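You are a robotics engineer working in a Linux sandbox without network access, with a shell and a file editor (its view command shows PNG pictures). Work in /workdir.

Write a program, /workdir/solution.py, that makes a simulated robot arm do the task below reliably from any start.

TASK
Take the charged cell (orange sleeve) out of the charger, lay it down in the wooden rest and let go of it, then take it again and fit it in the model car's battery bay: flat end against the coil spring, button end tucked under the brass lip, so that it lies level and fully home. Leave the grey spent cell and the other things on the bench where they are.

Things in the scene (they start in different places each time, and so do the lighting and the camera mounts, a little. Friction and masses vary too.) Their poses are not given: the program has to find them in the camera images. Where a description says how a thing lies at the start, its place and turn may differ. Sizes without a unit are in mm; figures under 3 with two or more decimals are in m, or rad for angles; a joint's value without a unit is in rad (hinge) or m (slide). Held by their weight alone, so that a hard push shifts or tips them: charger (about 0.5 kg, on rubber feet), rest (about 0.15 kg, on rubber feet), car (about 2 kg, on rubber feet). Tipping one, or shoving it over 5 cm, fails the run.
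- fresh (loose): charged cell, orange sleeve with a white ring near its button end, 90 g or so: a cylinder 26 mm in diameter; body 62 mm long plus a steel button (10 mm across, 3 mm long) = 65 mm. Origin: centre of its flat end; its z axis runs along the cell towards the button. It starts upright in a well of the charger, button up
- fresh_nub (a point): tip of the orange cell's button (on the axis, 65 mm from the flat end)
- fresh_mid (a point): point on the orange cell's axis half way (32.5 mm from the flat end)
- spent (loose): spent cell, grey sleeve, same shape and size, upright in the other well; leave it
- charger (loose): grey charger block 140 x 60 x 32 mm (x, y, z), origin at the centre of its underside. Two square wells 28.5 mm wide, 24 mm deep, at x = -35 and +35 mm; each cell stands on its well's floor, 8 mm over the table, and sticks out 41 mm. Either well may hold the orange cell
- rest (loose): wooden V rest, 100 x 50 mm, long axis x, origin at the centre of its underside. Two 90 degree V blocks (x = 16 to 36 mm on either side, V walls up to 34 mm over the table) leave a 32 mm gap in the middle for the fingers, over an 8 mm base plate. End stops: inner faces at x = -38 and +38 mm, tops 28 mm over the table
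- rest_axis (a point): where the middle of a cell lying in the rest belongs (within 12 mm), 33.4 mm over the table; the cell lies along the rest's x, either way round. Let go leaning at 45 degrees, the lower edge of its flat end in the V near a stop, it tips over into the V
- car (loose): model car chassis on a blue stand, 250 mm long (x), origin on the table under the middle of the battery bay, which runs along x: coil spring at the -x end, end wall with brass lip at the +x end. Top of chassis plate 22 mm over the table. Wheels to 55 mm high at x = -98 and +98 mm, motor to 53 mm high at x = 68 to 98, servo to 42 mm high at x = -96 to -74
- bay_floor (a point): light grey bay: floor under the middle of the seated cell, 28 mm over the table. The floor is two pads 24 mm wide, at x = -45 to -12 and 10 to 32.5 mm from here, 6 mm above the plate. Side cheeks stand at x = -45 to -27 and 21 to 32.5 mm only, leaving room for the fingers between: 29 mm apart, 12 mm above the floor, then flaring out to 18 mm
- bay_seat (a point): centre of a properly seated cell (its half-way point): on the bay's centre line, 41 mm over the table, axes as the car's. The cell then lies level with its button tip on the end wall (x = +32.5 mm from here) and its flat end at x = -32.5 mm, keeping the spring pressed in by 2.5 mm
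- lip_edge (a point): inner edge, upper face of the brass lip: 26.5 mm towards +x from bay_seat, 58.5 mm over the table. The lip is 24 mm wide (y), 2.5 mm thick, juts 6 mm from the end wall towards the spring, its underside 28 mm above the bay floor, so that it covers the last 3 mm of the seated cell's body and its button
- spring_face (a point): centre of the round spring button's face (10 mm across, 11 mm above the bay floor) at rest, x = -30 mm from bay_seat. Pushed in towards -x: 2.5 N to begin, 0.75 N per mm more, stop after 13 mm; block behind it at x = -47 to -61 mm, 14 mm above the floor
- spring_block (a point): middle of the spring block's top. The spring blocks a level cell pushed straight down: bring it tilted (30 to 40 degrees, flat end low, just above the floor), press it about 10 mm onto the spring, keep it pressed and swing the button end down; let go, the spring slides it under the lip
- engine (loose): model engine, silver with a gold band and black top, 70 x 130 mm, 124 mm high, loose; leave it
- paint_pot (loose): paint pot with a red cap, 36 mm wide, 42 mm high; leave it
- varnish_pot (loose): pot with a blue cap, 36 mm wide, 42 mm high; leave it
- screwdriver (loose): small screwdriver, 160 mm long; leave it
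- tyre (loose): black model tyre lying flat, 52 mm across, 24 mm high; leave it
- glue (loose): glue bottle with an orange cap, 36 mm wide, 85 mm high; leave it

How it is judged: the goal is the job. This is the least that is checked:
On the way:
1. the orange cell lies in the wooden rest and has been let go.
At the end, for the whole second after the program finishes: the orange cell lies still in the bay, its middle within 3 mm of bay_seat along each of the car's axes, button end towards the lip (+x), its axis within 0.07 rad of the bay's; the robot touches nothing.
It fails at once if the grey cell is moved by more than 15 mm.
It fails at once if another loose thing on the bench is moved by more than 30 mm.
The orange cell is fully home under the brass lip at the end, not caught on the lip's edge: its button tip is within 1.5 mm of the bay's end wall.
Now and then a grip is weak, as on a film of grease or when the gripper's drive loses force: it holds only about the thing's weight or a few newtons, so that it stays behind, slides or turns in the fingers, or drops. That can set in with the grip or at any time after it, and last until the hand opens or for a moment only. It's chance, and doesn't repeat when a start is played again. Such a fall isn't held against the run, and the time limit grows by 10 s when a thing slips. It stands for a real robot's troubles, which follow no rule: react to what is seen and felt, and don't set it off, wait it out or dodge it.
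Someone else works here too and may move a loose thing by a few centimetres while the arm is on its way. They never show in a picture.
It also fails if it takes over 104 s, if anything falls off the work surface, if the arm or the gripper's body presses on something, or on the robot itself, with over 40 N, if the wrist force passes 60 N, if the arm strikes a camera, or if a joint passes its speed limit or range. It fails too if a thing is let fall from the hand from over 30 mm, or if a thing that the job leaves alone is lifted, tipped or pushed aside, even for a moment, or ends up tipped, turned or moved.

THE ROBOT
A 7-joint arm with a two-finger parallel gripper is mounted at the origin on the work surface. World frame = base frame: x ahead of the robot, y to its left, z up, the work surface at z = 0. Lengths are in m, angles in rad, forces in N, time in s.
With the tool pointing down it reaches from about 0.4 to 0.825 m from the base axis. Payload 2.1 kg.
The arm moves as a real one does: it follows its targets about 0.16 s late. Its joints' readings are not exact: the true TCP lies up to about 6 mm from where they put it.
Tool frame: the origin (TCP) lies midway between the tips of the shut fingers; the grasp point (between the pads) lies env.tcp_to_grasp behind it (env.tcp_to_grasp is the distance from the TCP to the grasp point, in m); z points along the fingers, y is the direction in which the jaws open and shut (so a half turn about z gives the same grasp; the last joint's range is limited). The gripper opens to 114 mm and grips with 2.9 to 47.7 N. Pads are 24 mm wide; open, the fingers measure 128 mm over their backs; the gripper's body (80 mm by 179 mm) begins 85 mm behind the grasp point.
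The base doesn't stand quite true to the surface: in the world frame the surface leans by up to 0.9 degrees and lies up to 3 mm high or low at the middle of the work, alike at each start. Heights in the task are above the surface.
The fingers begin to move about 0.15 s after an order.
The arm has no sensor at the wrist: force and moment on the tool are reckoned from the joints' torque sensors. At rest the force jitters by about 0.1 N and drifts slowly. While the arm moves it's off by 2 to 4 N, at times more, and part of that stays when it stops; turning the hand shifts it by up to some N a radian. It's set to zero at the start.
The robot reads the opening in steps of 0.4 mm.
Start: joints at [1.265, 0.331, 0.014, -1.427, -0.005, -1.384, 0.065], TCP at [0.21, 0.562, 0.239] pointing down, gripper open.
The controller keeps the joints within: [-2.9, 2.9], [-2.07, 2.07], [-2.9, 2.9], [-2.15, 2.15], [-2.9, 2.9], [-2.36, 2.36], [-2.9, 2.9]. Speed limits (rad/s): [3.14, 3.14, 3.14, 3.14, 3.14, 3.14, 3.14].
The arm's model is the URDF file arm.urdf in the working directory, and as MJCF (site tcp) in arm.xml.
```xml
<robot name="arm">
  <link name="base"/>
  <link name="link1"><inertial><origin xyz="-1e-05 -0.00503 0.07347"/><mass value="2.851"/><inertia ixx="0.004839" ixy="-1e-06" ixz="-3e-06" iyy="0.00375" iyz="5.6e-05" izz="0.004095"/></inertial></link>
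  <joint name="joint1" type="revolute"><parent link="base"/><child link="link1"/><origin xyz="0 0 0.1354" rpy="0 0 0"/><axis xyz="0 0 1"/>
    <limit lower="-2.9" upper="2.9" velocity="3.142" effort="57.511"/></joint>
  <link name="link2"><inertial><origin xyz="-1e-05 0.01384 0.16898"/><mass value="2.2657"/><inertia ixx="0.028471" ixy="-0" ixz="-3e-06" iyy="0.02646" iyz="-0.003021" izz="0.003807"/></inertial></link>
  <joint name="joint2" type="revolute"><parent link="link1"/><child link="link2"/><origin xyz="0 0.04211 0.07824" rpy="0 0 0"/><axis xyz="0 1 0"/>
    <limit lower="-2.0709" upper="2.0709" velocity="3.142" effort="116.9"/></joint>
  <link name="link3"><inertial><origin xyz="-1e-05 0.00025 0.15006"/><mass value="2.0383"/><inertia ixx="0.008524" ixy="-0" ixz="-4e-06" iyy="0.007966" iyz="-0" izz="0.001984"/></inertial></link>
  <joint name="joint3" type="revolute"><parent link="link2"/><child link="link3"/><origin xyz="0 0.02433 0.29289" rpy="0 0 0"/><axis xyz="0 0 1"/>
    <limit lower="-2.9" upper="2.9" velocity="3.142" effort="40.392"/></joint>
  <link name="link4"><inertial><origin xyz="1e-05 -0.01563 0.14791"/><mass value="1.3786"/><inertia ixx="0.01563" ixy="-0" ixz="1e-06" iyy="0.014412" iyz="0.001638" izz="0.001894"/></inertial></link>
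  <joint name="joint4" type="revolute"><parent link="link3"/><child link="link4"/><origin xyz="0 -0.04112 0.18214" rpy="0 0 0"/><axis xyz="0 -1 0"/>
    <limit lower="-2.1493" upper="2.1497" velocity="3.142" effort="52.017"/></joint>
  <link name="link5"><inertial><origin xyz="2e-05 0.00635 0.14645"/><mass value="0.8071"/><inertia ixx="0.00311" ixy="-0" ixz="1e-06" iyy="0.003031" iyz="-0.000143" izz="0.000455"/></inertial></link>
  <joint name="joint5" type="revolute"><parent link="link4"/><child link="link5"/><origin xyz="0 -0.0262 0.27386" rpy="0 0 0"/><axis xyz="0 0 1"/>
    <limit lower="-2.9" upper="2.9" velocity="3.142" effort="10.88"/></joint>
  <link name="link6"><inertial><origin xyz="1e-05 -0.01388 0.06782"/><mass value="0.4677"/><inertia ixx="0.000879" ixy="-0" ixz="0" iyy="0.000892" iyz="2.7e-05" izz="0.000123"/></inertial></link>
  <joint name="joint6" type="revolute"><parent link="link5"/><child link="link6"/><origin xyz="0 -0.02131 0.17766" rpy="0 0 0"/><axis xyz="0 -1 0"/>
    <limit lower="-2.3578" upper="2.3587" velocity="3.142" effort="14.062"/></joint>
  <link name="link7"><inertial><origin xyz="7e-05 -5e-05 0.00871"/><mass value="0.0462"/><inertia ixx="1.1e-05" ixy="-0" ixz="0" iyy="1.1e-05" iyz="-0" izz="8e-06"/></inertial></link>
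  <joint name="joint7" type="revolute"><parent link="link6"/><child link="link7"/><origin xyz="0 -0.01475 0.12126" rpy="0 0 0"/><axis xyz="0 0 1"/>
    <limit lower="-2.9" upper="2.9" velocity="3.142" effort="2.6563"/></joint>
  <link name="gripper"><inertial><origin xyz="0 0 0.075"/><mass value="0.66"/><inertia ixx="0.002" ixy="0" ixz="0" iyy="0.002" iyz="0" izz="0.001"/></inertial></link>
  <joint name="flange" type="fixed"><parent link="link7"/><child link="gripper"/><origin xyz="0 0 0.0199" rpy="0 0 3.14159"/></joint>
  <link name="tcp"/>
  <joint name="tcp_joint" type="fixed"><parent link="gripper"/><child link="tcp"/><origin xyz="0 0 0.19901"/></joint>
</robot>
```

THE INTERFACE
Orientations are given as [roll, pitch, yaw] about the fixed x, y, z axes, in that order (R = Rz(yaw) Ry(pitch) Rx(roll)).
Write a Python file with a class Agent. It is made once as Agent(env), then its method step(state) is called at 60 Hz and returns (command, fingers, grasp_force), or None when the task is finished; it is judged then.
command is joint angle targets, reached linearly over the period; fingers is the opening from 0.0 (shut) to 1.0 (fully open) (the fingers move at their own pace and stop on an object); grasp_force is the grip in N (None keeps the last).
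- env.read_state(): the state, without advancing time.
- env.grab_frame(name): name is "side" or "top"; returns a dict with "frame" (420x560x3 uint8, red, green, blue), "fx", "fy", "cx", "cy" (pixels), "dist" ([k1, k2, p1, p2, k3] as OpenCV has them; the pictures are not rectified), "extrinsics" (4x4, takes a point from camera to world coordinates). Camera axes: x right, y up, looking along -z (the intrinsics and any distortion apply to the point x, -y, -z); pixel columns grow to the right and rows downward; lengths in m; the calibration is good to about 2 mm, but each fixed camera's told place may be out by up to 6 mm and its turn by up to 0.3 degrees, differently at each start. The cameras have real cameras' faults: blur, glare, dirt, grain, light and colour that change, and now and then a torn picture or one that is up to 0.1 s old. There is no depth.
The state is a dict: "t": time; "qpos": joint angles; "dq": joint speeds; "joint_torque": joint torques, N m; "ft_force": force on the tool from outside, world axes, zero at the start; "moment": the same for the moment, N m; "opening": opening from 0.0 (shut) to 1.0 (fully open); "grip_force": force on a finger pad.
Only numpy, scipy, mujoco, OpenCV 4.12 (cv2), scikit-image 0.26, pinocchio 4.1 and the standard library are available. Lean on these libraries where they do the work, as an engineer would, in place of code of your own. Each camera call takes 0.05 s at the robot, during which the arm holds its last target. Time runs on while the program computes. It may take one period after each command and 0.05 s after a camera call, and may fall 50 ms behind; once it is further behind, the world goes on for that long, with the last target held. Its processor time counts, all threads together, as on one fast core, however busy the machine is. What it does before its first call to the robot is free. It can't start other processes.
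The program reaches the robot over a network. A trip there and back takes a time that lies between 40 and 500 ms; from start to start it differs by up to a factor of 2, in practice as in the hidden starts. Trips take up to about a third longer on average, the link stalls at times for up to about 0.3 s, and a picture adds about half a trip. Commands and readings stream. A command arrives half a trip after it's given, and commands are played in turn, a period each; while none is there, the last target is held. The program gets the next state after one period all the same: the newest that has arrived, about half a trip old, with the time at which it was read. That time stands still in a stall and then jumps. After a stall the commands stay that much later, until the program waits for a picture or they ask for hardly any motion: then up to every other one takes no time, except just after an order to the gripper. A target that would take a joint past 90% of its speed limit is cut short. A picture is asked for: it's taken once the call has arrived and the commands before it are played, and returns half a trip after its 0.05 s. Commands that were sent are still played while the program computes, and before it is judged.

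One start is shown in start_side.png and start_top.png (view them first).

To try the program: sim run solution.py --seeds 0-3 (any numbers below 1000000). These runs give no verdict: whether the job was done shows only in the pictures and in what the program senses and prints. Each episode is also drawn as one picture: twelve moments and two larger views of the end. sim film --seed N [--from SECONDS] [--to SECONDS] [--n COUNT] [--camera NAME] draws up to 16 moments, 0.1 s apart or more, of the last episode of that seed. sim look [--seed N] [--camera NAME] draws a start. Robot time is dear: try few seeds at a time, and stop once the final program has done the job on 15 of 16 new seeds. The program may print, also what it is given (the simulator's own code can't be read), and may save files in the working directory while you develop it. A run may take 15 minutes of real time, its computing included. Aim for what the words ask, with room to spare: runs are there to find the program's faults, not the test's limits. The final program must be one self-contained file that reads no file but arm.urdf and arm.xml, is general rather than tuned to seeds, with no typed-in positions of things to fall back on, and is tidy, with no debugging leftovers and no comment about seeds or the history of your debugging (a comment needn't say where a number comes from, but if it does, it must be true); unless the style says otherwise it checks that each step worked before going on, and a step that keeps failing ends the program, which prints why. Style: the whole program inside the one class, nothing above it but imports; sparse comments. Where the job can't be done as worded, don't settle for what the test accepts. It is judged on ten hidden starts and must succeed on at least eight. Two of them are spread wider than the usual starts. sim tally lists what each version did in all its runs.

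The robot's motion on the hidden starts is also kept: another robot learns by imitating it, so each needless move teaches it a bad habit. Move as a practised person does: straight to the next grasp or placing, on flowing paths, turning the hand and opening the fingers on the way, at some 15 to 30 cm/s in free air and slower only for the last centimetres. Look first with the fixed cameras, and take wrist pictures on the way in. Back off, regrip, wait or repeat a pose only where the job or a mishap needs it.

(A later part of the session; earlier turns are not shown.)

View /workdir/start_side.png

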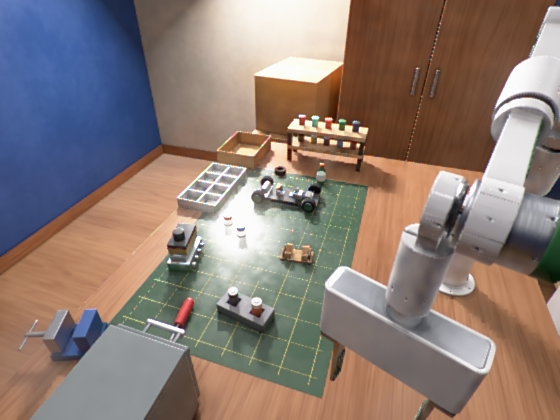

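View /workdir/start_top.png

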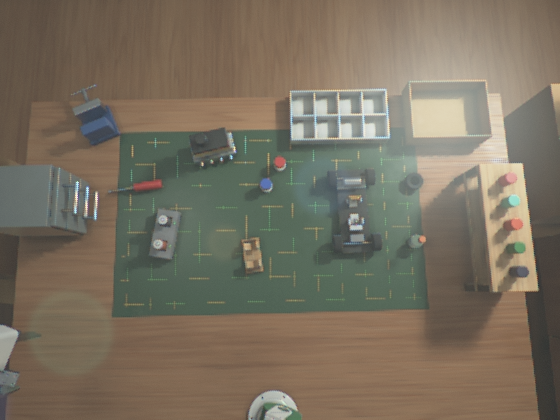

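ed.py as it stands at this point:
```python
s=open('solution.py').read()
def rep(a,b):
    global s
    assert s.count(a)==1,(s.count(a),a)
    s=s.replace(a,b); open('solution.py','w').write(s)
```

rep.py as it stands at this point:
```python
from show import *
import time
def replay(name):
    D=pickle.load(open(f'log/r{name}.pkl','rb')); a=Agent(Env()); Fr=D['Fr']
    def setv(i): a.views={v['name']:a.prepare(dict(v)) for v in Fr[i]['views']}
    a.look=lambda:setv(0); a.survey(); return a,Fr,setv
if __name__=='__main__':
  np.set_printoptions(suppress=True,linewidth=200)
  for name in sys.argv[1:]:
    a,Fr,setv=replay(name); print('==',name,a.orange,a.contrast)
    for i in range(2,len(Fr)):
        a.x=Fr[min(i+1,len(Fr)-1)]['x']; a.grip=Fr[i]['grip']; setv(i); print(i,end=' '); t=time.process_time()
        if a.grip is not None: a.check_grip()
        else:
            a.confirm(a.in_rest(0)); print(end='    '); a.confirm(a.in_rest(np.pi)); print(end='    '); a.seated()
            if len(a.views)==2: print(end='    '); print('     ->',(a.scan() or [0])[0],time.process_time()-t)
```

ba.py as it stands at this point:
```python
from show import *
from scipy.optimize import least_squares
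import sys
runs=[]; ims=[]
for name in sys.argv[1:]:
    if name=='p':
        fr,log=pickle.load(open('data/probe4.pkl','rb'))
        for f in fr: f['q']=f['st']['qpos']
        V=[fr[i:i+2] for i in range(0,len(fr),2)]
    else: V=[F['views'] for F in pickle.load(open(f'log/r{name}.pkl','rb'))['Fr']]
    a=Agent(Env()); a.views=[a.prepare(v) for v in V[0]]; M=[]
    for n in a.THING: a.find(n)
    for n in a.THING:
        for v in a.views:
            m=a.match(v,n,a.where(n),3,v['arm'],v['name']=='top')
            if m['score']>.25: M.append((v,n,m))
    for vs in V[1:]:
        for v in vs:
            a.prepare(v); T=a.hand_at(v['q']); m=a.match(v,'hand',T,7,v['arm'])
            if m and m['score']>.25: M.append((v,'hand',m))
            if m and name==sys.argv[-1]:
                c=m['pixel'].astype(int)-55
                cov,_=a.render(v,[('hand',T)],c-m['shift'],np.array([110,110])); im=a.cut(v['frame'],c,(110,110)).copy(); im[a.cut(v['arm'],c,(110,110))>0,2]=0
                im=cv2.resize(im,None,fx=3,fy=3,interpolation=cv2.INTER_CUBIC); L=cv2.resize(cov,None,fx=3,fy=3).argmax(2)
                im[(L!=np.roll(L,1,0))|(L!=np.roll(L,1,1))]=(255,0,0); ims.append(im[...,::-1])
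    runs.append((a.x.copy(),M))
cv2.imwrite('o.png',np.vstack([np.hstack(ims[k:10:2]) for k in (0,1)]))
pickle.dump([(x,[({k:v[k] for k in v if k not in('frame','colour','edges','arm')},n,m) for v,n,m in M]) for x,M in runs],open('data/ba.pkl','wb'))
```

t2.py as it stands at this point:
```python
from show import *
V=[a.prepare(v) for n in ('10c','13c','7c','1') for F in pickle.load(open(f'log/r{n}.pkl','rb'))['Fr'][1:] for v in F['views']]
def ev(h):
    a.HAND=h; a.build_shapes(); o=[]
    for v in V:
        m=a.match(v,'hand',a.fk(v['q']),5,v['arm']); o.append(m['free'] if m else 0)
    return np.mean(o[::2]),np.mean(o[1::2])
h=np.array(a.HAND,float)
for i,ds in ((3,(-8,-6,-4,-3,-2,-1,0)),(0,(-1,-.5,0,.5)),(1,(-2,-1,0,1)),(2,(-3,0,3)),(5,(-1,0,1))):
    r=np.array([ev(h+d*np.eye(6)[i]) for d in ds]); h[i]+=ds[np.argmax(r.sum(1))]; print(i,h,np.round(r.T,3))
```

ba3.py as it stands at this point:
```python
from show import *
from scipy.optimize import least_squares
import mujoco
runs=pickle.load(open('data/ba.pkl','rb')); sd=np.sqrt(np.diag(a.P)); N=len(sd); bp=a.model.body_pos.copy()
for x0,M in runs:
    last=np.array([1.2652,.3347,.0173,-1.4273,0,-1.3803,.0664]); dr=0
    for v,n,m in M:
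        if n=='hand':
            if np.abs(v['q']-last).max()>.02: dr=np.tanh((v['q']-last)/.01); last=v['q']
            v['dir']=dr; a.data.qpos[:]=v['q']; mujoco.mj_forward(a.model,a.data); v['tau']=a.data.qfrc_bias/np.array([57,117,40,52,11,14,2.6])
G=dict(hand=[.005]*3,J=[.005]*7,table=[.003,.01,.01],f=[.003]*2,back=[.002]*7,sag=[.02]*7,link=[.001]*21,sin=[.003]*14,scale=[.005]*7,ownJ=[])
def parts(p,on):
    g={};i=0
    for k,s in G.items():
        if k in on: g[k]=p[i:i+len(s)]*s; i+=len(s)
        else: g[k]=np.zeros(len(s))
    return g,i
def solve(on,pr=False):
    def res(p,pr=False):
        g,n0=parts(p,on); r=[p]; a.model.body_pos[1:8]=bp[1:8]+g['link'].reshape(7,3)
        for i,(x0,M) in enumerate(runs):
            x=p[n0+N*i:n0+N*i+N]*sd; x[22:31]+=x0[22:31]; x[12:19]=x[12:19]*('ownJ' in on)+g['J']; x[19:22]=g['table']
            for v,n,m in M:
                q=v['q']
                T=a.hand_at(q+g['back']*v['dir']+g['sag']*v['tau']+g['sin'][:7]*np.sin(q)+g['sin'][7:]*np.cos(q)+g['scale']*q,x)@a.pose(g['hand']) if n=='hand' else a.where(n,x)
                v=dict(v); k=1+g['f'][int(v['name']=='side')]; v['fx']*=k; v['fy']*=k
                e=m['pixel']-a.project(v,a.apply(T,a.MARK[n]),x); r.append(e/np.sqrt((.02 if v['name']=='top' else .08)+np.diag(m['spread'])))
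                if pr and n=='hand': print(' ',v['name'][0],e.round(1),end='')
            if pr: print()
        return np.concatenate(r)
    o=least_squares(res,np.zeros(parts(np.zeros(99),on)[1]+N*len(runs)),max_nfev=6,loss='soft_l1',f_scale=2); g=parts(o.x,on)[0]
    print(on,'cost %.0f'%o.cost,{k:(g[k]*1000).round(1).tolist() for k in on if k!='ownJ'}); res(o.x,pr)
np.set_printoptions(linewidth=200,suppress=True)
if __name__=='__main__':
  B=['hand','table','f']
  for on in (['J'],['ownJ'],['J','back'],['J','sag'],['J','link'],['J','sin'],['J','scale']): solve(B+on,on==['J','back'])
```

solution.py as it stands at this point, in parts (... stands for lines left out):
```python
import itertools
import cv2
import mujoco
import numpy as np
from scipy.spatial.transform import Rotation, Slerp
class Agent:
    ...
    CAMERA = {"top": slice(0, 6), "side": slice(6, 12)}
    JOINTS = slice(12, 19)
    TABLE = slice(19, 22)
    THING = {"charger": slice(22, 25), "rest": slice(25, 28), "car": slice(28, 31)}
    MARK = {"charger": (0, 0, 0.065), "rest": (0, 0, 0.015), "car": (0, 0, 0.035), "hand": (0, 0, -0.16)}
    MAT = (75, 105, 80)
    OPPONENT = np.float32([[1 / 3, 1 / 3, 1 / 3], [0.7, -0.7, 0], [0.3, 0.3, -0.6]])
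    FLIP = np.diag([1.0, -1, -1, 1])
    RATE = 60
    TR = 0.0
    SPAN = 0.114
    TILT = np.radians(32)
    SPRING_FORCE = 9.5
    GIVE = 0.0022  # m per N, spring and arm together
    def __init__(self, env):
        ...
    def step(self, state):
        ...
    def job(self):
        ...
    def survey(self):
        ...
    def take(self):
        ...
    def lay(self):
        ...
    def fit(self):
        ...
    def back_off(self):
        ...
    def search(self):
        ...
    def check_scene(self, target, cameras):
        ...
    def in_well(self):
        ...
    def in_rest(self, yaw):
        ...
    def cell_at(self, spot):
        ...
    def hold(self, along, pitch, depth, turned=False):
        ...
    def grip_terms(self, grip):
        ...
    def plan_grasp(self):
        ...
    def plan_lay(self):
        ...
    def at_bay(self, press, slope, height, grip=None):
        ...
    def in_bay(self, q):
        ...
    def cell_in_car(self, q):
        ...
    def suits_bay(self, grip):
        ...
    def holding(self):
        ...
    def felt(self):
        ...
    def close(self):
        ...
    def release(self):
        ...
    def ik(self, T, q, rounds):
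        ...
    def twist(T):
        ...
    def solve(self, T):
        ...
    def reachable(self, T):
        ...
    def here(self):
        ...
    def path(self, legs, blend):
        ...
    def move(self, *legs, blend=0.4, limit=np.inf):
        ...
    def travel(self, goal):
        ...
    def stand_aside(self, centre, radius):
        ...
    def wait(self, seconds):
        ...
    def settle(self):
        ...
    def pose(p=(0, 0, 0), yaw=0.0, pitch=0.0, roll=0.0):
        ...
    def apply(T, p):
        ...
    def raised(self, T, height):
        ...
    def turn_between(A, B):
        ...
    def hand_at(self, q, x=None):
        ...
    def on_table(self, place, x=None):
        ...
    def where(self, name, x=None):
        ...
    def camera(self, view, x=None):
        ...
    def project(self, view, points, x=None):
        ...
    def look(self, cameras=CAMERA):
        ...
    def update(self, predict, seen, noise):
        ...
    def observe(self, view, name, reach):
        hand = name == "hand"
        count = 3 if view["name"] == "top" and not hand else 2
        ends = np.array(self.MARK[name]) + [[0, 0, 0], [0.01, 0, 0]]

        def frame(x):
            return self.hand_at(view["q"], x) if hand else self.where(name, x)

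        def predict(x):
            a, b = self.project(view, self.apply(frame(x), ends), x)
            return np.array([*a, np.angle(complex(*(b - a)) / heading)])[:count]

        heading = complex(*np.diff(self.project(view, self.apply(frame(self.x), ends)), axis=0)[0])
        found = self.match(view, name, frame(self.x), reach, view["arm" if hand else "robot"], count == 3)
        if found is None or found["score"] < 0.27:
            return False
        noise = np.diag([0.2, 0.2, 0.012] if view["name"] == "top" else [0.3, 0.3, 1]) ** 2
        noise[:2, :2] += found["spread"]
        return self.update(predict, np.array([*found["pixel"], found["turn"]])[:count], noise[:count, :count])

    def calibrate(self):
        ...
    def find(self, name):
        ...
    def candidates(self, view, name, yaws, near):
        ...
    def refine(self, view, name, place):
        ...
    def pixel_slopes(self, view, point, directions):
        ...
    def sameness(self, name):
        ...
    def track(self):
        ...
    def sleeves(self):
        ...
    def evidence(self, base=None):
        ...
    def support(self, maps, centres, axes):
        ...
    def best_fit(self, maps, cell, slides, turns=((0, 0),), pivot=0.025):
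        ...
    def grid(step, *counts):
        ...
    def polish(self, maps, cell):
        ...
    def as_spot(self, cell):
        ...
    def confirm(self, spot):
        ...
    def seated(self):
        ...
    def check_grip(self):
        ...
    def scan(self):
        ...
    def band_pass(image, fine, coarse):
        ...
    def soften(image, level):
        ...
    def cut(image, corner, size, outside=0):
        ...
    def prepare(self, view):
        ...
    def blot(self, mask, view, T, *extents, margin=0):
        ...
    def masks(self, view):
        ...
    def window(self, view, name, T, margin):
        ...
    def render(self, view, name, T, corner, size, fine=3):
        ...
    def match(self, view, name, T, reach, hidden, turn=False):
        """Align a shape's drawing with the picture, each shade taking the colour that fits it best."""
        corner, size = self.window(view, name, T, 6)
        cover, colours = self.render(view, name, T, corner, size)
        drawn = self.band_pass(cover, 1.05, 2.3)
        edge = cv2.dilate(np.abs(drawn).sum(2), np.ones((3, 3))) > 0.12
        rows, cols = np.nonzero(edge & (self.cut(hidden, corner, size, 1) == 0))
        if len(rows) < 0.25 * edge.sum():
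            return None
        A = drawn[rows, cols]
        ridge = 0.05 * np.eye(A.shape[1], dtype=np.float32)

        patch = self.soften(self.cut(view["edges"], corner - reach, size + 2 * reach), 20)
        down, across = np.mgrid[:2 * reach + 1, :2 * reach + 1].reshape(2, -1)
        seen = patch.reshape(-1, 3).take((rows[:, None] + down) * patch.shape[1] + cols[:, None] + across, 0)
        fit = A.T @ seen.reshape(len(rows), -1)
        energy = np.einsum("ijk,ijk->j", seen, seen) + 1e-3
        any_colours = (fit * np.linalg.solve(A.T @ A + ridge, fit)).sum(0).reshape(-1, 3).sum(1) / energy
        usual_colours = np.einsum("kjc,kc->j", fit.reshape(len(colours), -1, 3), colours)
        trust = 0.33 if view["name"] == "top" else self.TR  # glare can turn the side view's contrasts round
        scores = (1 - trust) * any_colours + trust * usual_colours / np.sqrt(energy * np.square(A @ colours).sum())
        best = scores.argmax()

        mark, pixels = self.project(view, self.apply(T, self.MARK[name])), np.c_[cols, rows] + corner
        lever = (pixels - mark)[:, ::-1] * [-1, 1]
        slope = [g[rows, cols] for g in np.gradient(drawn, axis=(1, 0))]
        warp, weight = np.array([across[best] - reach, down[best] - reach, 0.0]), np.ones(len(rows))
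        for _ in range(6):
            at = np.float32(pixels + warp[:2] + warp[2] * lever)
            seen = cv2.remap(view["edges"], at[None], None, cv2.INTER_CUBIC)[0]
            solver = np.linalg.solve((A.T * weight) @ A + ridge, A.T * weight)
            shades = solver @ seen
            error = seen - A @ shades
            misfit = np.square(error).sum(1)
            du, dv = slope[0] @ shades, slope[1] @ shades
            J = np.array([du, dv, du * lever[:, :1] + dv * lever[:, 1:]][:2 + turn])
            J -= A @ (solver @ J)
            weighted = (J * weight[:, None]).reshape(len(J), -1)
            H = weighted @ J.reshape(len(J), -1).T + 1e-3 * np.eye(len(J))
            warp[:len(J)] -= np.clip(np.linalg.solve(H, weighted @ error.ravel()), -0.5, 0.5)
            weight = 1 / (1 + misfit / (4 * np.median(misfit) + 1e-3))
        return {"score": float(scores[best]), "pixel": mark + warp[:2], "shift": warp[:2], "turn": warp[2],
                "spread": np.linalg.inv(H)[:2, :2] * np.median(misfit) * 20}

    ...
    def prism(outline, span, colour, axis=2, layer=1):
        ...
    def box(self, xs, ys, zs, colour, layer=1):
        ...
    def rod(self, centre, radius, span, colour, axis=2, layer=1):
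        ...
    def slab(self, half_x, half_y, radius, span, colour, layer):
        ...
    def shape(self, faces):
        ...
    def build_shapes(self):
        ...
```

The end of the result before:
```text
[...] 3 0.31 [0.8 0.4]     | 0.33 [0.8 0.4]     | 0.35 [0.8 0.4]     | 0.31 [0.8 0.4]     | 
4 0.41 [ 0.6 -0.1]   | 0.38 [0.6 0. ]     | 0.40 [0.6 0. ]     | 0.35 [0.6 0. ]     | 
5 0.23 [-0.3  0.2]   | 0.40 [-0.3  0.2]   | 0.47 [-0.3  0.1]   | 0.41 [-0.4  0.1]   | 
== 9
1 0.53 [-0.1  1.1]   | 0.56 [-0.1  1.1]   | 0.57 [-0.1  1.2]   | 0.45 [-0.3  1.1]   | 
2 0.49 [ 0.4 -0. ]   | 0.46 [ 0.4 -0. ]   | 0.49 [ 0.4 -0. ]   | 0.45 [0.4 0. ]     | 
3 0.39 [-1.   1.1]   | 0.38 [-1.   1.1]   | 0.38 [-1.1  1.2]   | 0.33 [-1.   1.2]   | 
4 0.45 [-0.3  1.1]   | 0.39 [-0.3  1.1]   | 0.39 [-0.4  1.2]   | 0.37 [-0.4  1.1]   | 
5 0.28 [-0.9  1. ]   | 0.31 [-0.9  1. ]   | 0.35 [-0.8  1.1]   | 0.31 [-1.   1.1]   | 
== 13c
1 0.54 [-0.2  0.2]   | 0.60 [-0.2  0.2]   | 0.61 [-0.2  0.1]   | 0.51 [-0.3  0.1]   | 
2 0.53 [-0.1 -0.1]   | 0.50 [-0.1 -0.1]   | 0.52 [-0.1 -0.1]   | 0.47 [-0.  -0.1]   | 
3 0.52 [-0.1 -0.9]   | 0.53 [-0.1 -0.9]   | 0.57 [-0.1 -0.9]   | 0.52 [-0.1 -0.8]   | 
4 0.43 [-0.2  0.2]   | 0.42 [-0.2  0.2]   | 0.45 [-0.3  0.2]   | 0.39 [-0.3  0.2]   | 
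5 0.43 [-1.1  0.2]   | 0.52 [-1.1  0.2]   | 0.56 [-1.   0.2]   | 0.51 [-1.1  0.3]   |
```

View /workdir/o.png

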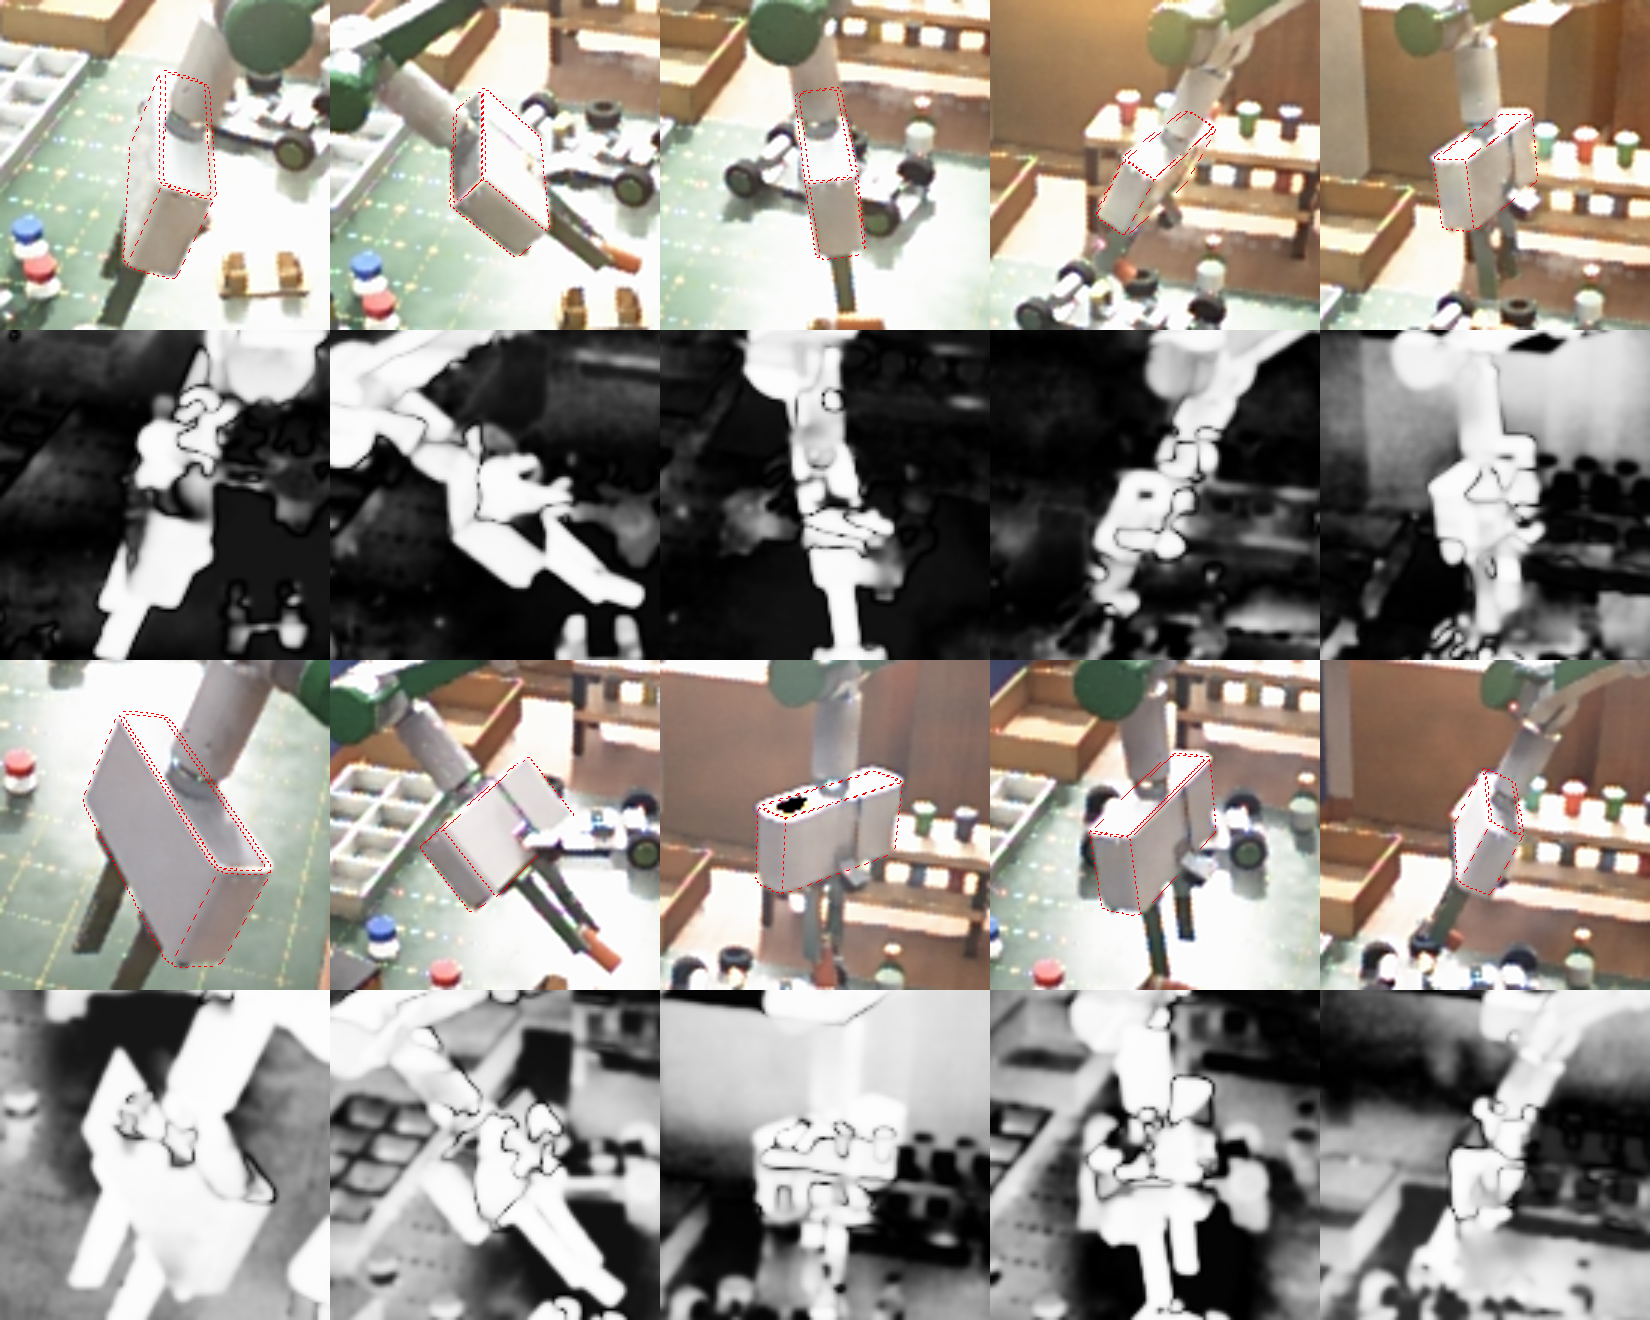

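```bash
cd /workdir; export OMP_NUM_THREADS=1 OPENBLAS_NUM_THREADS=1; python - <<'E'
from ed import *
rep('''        A = drawn[rows, cols]
''','''        mark, pixels = self.project(view, self.apply(T, self.MARK[name])), np.c_[cols, rows] + corner
        bearing = np.arctan2(rows - size[1] / 2, cols - size[0] / 2)[:, None] * np.arange(1, self.NH + 1)
        waves = np.float32(np.c_[np.cos(bearing), np.sin(bearing)])  # the background may vary round the outline
        A, *slope = (np.c_[g[rows, cols], g[rows, cols, :1] * waves] for g in (drawn, *np.gradient(drawn, axis=(1, 0))))
        colours = np.pad(colours, ((0, waves.shape[1]), (0, 0)))
''')
rep('''        mark, pixels = self.project(view, self.apply(T, self.MARK[name])), np.c_[cols, rows] + corner
        lever''','        lever')
rep('''        slope = [g[rows, cols] for g in np.gradient(drawn, axis=(1, 0))]
''','')
rep("    TR = 0.0\n","    TR = 0.0\n    NH = 4\n")
rep('found["score"] < 0.27','found["score"] < 0.15')
E
cat > bm2.py <<'E'
from rep import *
np.set_printoptions(suppress=True,linewidth=250)
oo=Agent.observe; om=Agent.match
def match(s,*a,**k): s.last=om(s,*a,**k); return s.last
def obs(s,v,n,r):
    ok=oo(s,v,n,r); m=s.last
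    if m and (v['name']=='side' or n=='hand') and VERB: print(v['name'][0]+n[:2]+('' if ok else '!'),'%.2f'%m['score'],m['shift'].round(1),end=' ')
    return ok
Agent.match=match; Agent.observe=obs
for nh in (0,3,6):
  Agent.NH=nh; VERB=nh==3; print('NH',nh)
  for name in sys.argv[1:]:
    a,Fr,setv=replay(name); L=pickle.load(open(f'log/r{name}.pkl','rb'))['L']
    for i in range(1,len(Fr)):
        setv(i); a.calibrate(); 
        if fk(Fr[i]['qc'])[1,3]<-.1 and Fr[i]['qc'][5]>-1.3 and fk(Fr[i]['qc'])[2,3]<.14: break
    C=np.linalg.inv(a.where('car')); P=np.array([a.apply(C,a.hand_at(l[0]['qpos'])[:3,3]) for l in L if l[0]['grip_force']>30 and Fr[i]['t']<l[0]['t']<Fr[i]['t']+12]+[[0,0,1]])
    print(name,'lowest',(P[P[:,2].argmin()]*1000-[0,0,33]).round(1),(a.x[12:22]*1000).round(1))
E
python bm2.py 3 5 7 8 11 1
```

```text
NH 0
3 lowest [ 1.2 -0.1 -0.5] [-1.8 -0.3 -2.7 -2.6  1.4 -2.9  0.   0.3  2.6 -5.5]
5 lowest [-7.5 -0.5  0.1] [-2.4 -0.6 -2.1 -4.2 -0.  -2.2  0.  -1.1 -1.1 -8.3]
7 lowest [-7.   0.4  9.5] [ 1.7 -5.2 -2.  -3.9  1.1 -4.9 -0.  -2.5  7.7  8.3]
8 lowest [ 2.6 -0.7 19.4] [-1.6 -1.9  2.  -1.  -3.3 -2.1  0.  -2.5  3.9  4.2]
11 lowest [-1.8  0.3  0.7] [ 1.  -2.4 -1.9 -4.5 -0.2 -3.9 -0.  -0.8 -9.  -2.1]
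1 lowest [-2.3  1.1 -2.4] [-0.3  0.9 -1.6 -4.9  0.7 -1.9  0.  -0.6 -3.  -3.3]
NH 3
sch 0.81 [-0.4  2. ] sre 0.36 [ 0.3 -1.7] sca 0.53 [-0.1  0.7] tha 0.84 [ 1.8 -0.1] sha 0.63 [0.  1.3] tha 0.79 [ 0.  -0.1] sha 0.36 [ 0.6 -1.2] sha 0.35 [0.3 0.5] tha 0.68 [-0.1 -0.1] sha 0.55 [0. 0.] tha 0.82 [1. 0.] sha 0.52 [-0.7 -0.2] 3 lowest [ 1.5 -0.3 -1.3] [-1.9  0.4 -2.7 -2.1  1.1 -2.4  0.   0.6  3.7 -6.2]
sch 0.62 [-0.4  1.2] sre 0.49 [-0.  -0.8] sca 0.56 [-0.1 -0.2] tha 0.70 [1.1 1.1] sha 0.57 [ 0.  -0.4] tha 0.81 [-0.2  0.1] sha 0.41 [ 0.9 -0.1] sha 0.37 [0.2 0.4] tha 0.76 [-0.9  0.4] sha 0.43 [-0.2  0.4] 5 lowest [-7.3 -0.8 -0.1] [-2.4 -0.2 -1.7 -4.  -0.5 -2.   0.  -1.1 -3.4 -7.7]
sch 0.76 [-2.   1.7] sre 0.46 [-0.6  1.8] sca! 0.50 [ 0.8 -3. ] tha 0.64 [1.4 1.2] sha 0.43 [ 0.7 -1.3] tha 0.73 [-1.2 -0.3] sha 0.55 [-0.  -1.2] sha 0.32 [0.2 0.1] tha 0.72 [-0.5 -0.3] sha 0.32 [-0.4 -0. ] 7 lowest [-7.4  0.3  9.5] [ 2.1 -5.2 -1.5 -4.3  1.  -5.4  0.  -2.7  8.   8.2]
sch 0.79 [1.8 0. ] sre 0.41 [0.  1.2] sca 0.55 [-0.1 -1.7] tha 0.65 [1.3 1.8] sha 0.44 [ 0.  -1.9] tha 0.73 [0.6 0. ] sha 0.31 [ 0.2 -0.9] tha 0.64 [-1.3 -0.4] sha 0.33 [-0.6  0.3] sha 0.33 [0.1 0.1] tha 0.59 [-0.9  0. ] sha! 0.35 [ 0.1 -3.8] 8 lowest [ 2.8  0.  18.4] [-1.9 -2.9  4.1 -1.9 -3.6 -3.9  0.  -1.9  5.7  2.7]
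sch 0.73 [-4.2 -0.8] sre 0.40 [ 0.1 -2. ] sca 0.56 [-0.2  1.7] tha 0.49 [1.5 1.5] sha 0.47 [-1.4 -0.2] tha 0.67 [-0.2 -0.7] sha 0.66 [ 1.  -0.6] sha 0.53 [1.  0.2] tha 0.73 [-0.7 -0. ] sha 0.56 [-0.2  0.4] 11 lowest [-2.6 -0.  -0.1] [-1.  -1.8 -1.9 -4.9 -2.  -5.   0.  -0.4 -8.6 -1.9]
sch 0.74 [-0.1 -1.2] sre 0.50 [-0.6 -1. ] sca 0.51 [0.  0.3] tha 0.59 [-0.7  2.7] sha 0.69 [-0.3  0.5] tha 0.84 [-1.   0.8] sha 0.63 [ 0.3 -0.2] tha 0.76 [0.1 0.1] sha 0.65 [0.2 0.1] tha 0.48 [-0. -0.] sha 0.48 [-0.2  0.2] 1 lowest [-2.4  1.2 -3.3] [ 0.   1.3 -2.  -5.2  0.6 -1.9 -0.  -0.5 -2.6 -4.7]
NH 6
3 lowest [ 1.4 -0.4 -1. ] [-1.7  0.5 -3.1 -2.1  1.3 -2.6 -0.   0.5  4.  -5.7]
5 lowest [-7.2 -0.8 -0.1] [-2.1  0.1 -2.2 -3.7 -0.3 -1.6  0.  -1.2 -0.4 -9.2]
7 lowest [-6.5 -0.9  3.2] [ 1.7 -3.1 -1.6 -4.5  1.4 -4.4  0.  -1.5 11.2 -4.2]
8 lowest [ 2.8 -0.2 17.9] [-1.6 -1.9  4.  -1.8 -3.6 -3.4  0.  -2.   6.   2.6]
11 lowest [-2.6 -0.  -0.6] [-0.9 -1.8 -1.9 -5.  -1.8 -4.9  0.  -0.5 -7.7 -3.9]
1 lowest [-2.4  1.3 -3.3] [ 0.   1.4 -1.8 -5.4  0.4 -2.1 -0.  -0.5 -3.1 -4.5]
```

```bash
cd /workdir; export OMP_NUM_THREADS=1 OPENBLAS_NUM_THREADS=1; sed -i 's/    NH = 4/    NH = 5/' solution.py; cat > ba.py <<'E'
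from rep import *
runs=[]
for name in sys.argv[1:]:
    a,Fr,setv=replay(name); M=[]; x0=a.x.copy()
    for n in a.THING:
        for v in a.views.values():
            m=a.match(v,n,a.where(n),3,v['arm'],v['name']=='top')
            if v['name']=='top' or n=='charger' or name not in('7','8','7c','10c','3'): M.append((v,n,m))
    for i in range(1,min(len(Fr),9)):
        setv(i); a.calibrate()
        for v in a.views.values():
            m=a.match(v,'hand',a.hand_at(v['q']),2,v['arm'])
            if m and m['score']>.35: M.append((v,'hand',m))
    runs.append((x0,[({k:v[k] for k in('fx','fy','cx','cy','dist','extrinsics','name','q')},n,m) for v,n,m in M]))
pickle.dump(runs,open('data/ba.pkl','wb'))
E
python - <<'E'
import pickle
for n in ('13c','7c','10c','1'):
    D=pickle.load(open(f'log/r{n}.pkl','rb'))
    for F in D['Fr']:
        for v in F['views']: v.setdefault('gap',.03)
    pickle.dump(D,open(f'log/r{n}.pkl','wb'))
s=open('ba3.py').read()
s=s[:s.index("  B=[")]+"  solve(['table','J'],0); solve(['table','J','hand','f'],1)\n"
s=s.replace("max_nfev=6","max_nfev=14").replace("N=len(sd)","N=len(sd); sd[22:]=.01")
open('ba3.py','w').write(s)
E
python ba.py 13c 7c 10c 1 3 5 7 8 9 11; python ba3.py
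```

```text
['table', 'J'] cost 102 {'table': [-1.0, -5.7, -7.8], 'J': [0.2, 0.1, -1.5, -3.7, -3.4, -7.7, -0.0]}
['table', 'J', 'hand', 'f'] cost 89 {'table': [-0.7, -9.5, -8.5], 'J': [1.9, -1.0, -3.0, -3.4, -5.2, -9.7, 0.0], 'hand': [0.0, 0.0, 0.5], 'f': [0.4, -0.3]}
  t [-0.1  0.1]  s [0.1 0.2]  t [ 0.2 -0.2]  s [-0.  -0.1]  t [-0.1  0. ]  s [ 0.1 -0.1]  t [ 0.2 -0. ]  s [0.  0.1]  t [-0.1  0.1]  s [-0.4 -0. ]  t [-0.2  0.2]  s [-0.3  0.2]  t [ 0.1 -0.1]  s [ 0.  -0.1]  t [ 0.1 -0.1]  s [ 0.  -0.2]
  t [-0.3  0.2]  s [0.1 0. ]  t [ 0.1 -0. ]  s [-0.   0.3]  t [-0.2 -0.1]  s [ 0.3 -0.7]  t [ 0.2 -0.1]  t [0.1 0.1]  s [-0.2  0.2]  t [-0.1  0. ]  s [-0.3 -0. ]  t [-0.1  0.1]  s [ 0.  -0.1]  t [ 0.1 -0.1]
  t [-0.1  0.1]  s [ 0.1 -0.1]  t [ 0.1 -0.2]  s [-0.1  0. ]  t [-0.1  0.1]  s [ 0. -0.]  t [ 0.3 -0.1]  s [0.  0.3]  t [-0.   0.1]  s [-0.3  0.1]  t [-0.  0.]  s [-0.1  0.2]  t [-0.1 -0. ]  s [ 0.2 -0.1]  t [0.1 0. ]
  t [0.4 0. ]  s [-0.2  0.2]  t [-0.2 -0.1]  s [0.  0.1]  t [-0.1 -0. ]  s [ 0.2 -0. ]  t [0.2 0.2]  s [0.1 0. ]  t [-0.1 -0. ]  s [-0.4  0.6]
  t [ 0.  -0.2]  s [-0.2  0.3]  t [-0.2  0. ]  s [ 0.2 -0.6]  s [0.2 0.3]  t [0.  0.1]  s [0. 0.]  t [0.1 0.1]  s [-0.1 -0.3]
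  t [ 0. -0.]  s [-0.3 -0.4]  t [-0.  -0.1]  s [0.5 0. ]  s [0.  0.1]  t [-0.   0.1]  s [-0.3  0.1]  s [0.3 0.2]
  t [ 0.1 -0. ]  s [-0.   0.2]  t [-0.4 -0.1]  s [ 0.2 -0.1]  s [0.3 0.4]  t [ 0.1 -0.1]  s [-0.1  0.3]  s [-0.1 -0.3]  t [-0.1  0.1]  s [-0.1 -0.3]  t [0.1 0. ]  t [ 0. -0.]
  t [-0.1  0.1]  s [0.1 0. ]  t [0.7 0. ]  t [-0.  -0.1]  s [-0.2 -0.2]  s [0.1 0.1]  t [-0.2  0.1]
  t [ 0.  -0.1]  s [ 0.  -0.1]  t [-0.1 -0. ]  s [0.2 0. ]  t [0.4 0.7]  s [-0.1 -0.1]  s [-0.1  0.3]  t [0.1 0.1]  s [-0.2 -0. ]  t [ 0.  -0.1]  s [ 0.2 -0.1]  s [0.  0.2]  t [-0.5 -0.4]  s [-0.3  0. ]
  t [0.1 0.3]  s [-0.8 -0.3]  t [-0.1 -0.4]  s [0.3 0. ]  s [ 0.3 -0. ]  t [0. 0.]  s [-0.  -0.1]  s [0.1 0. ]
```

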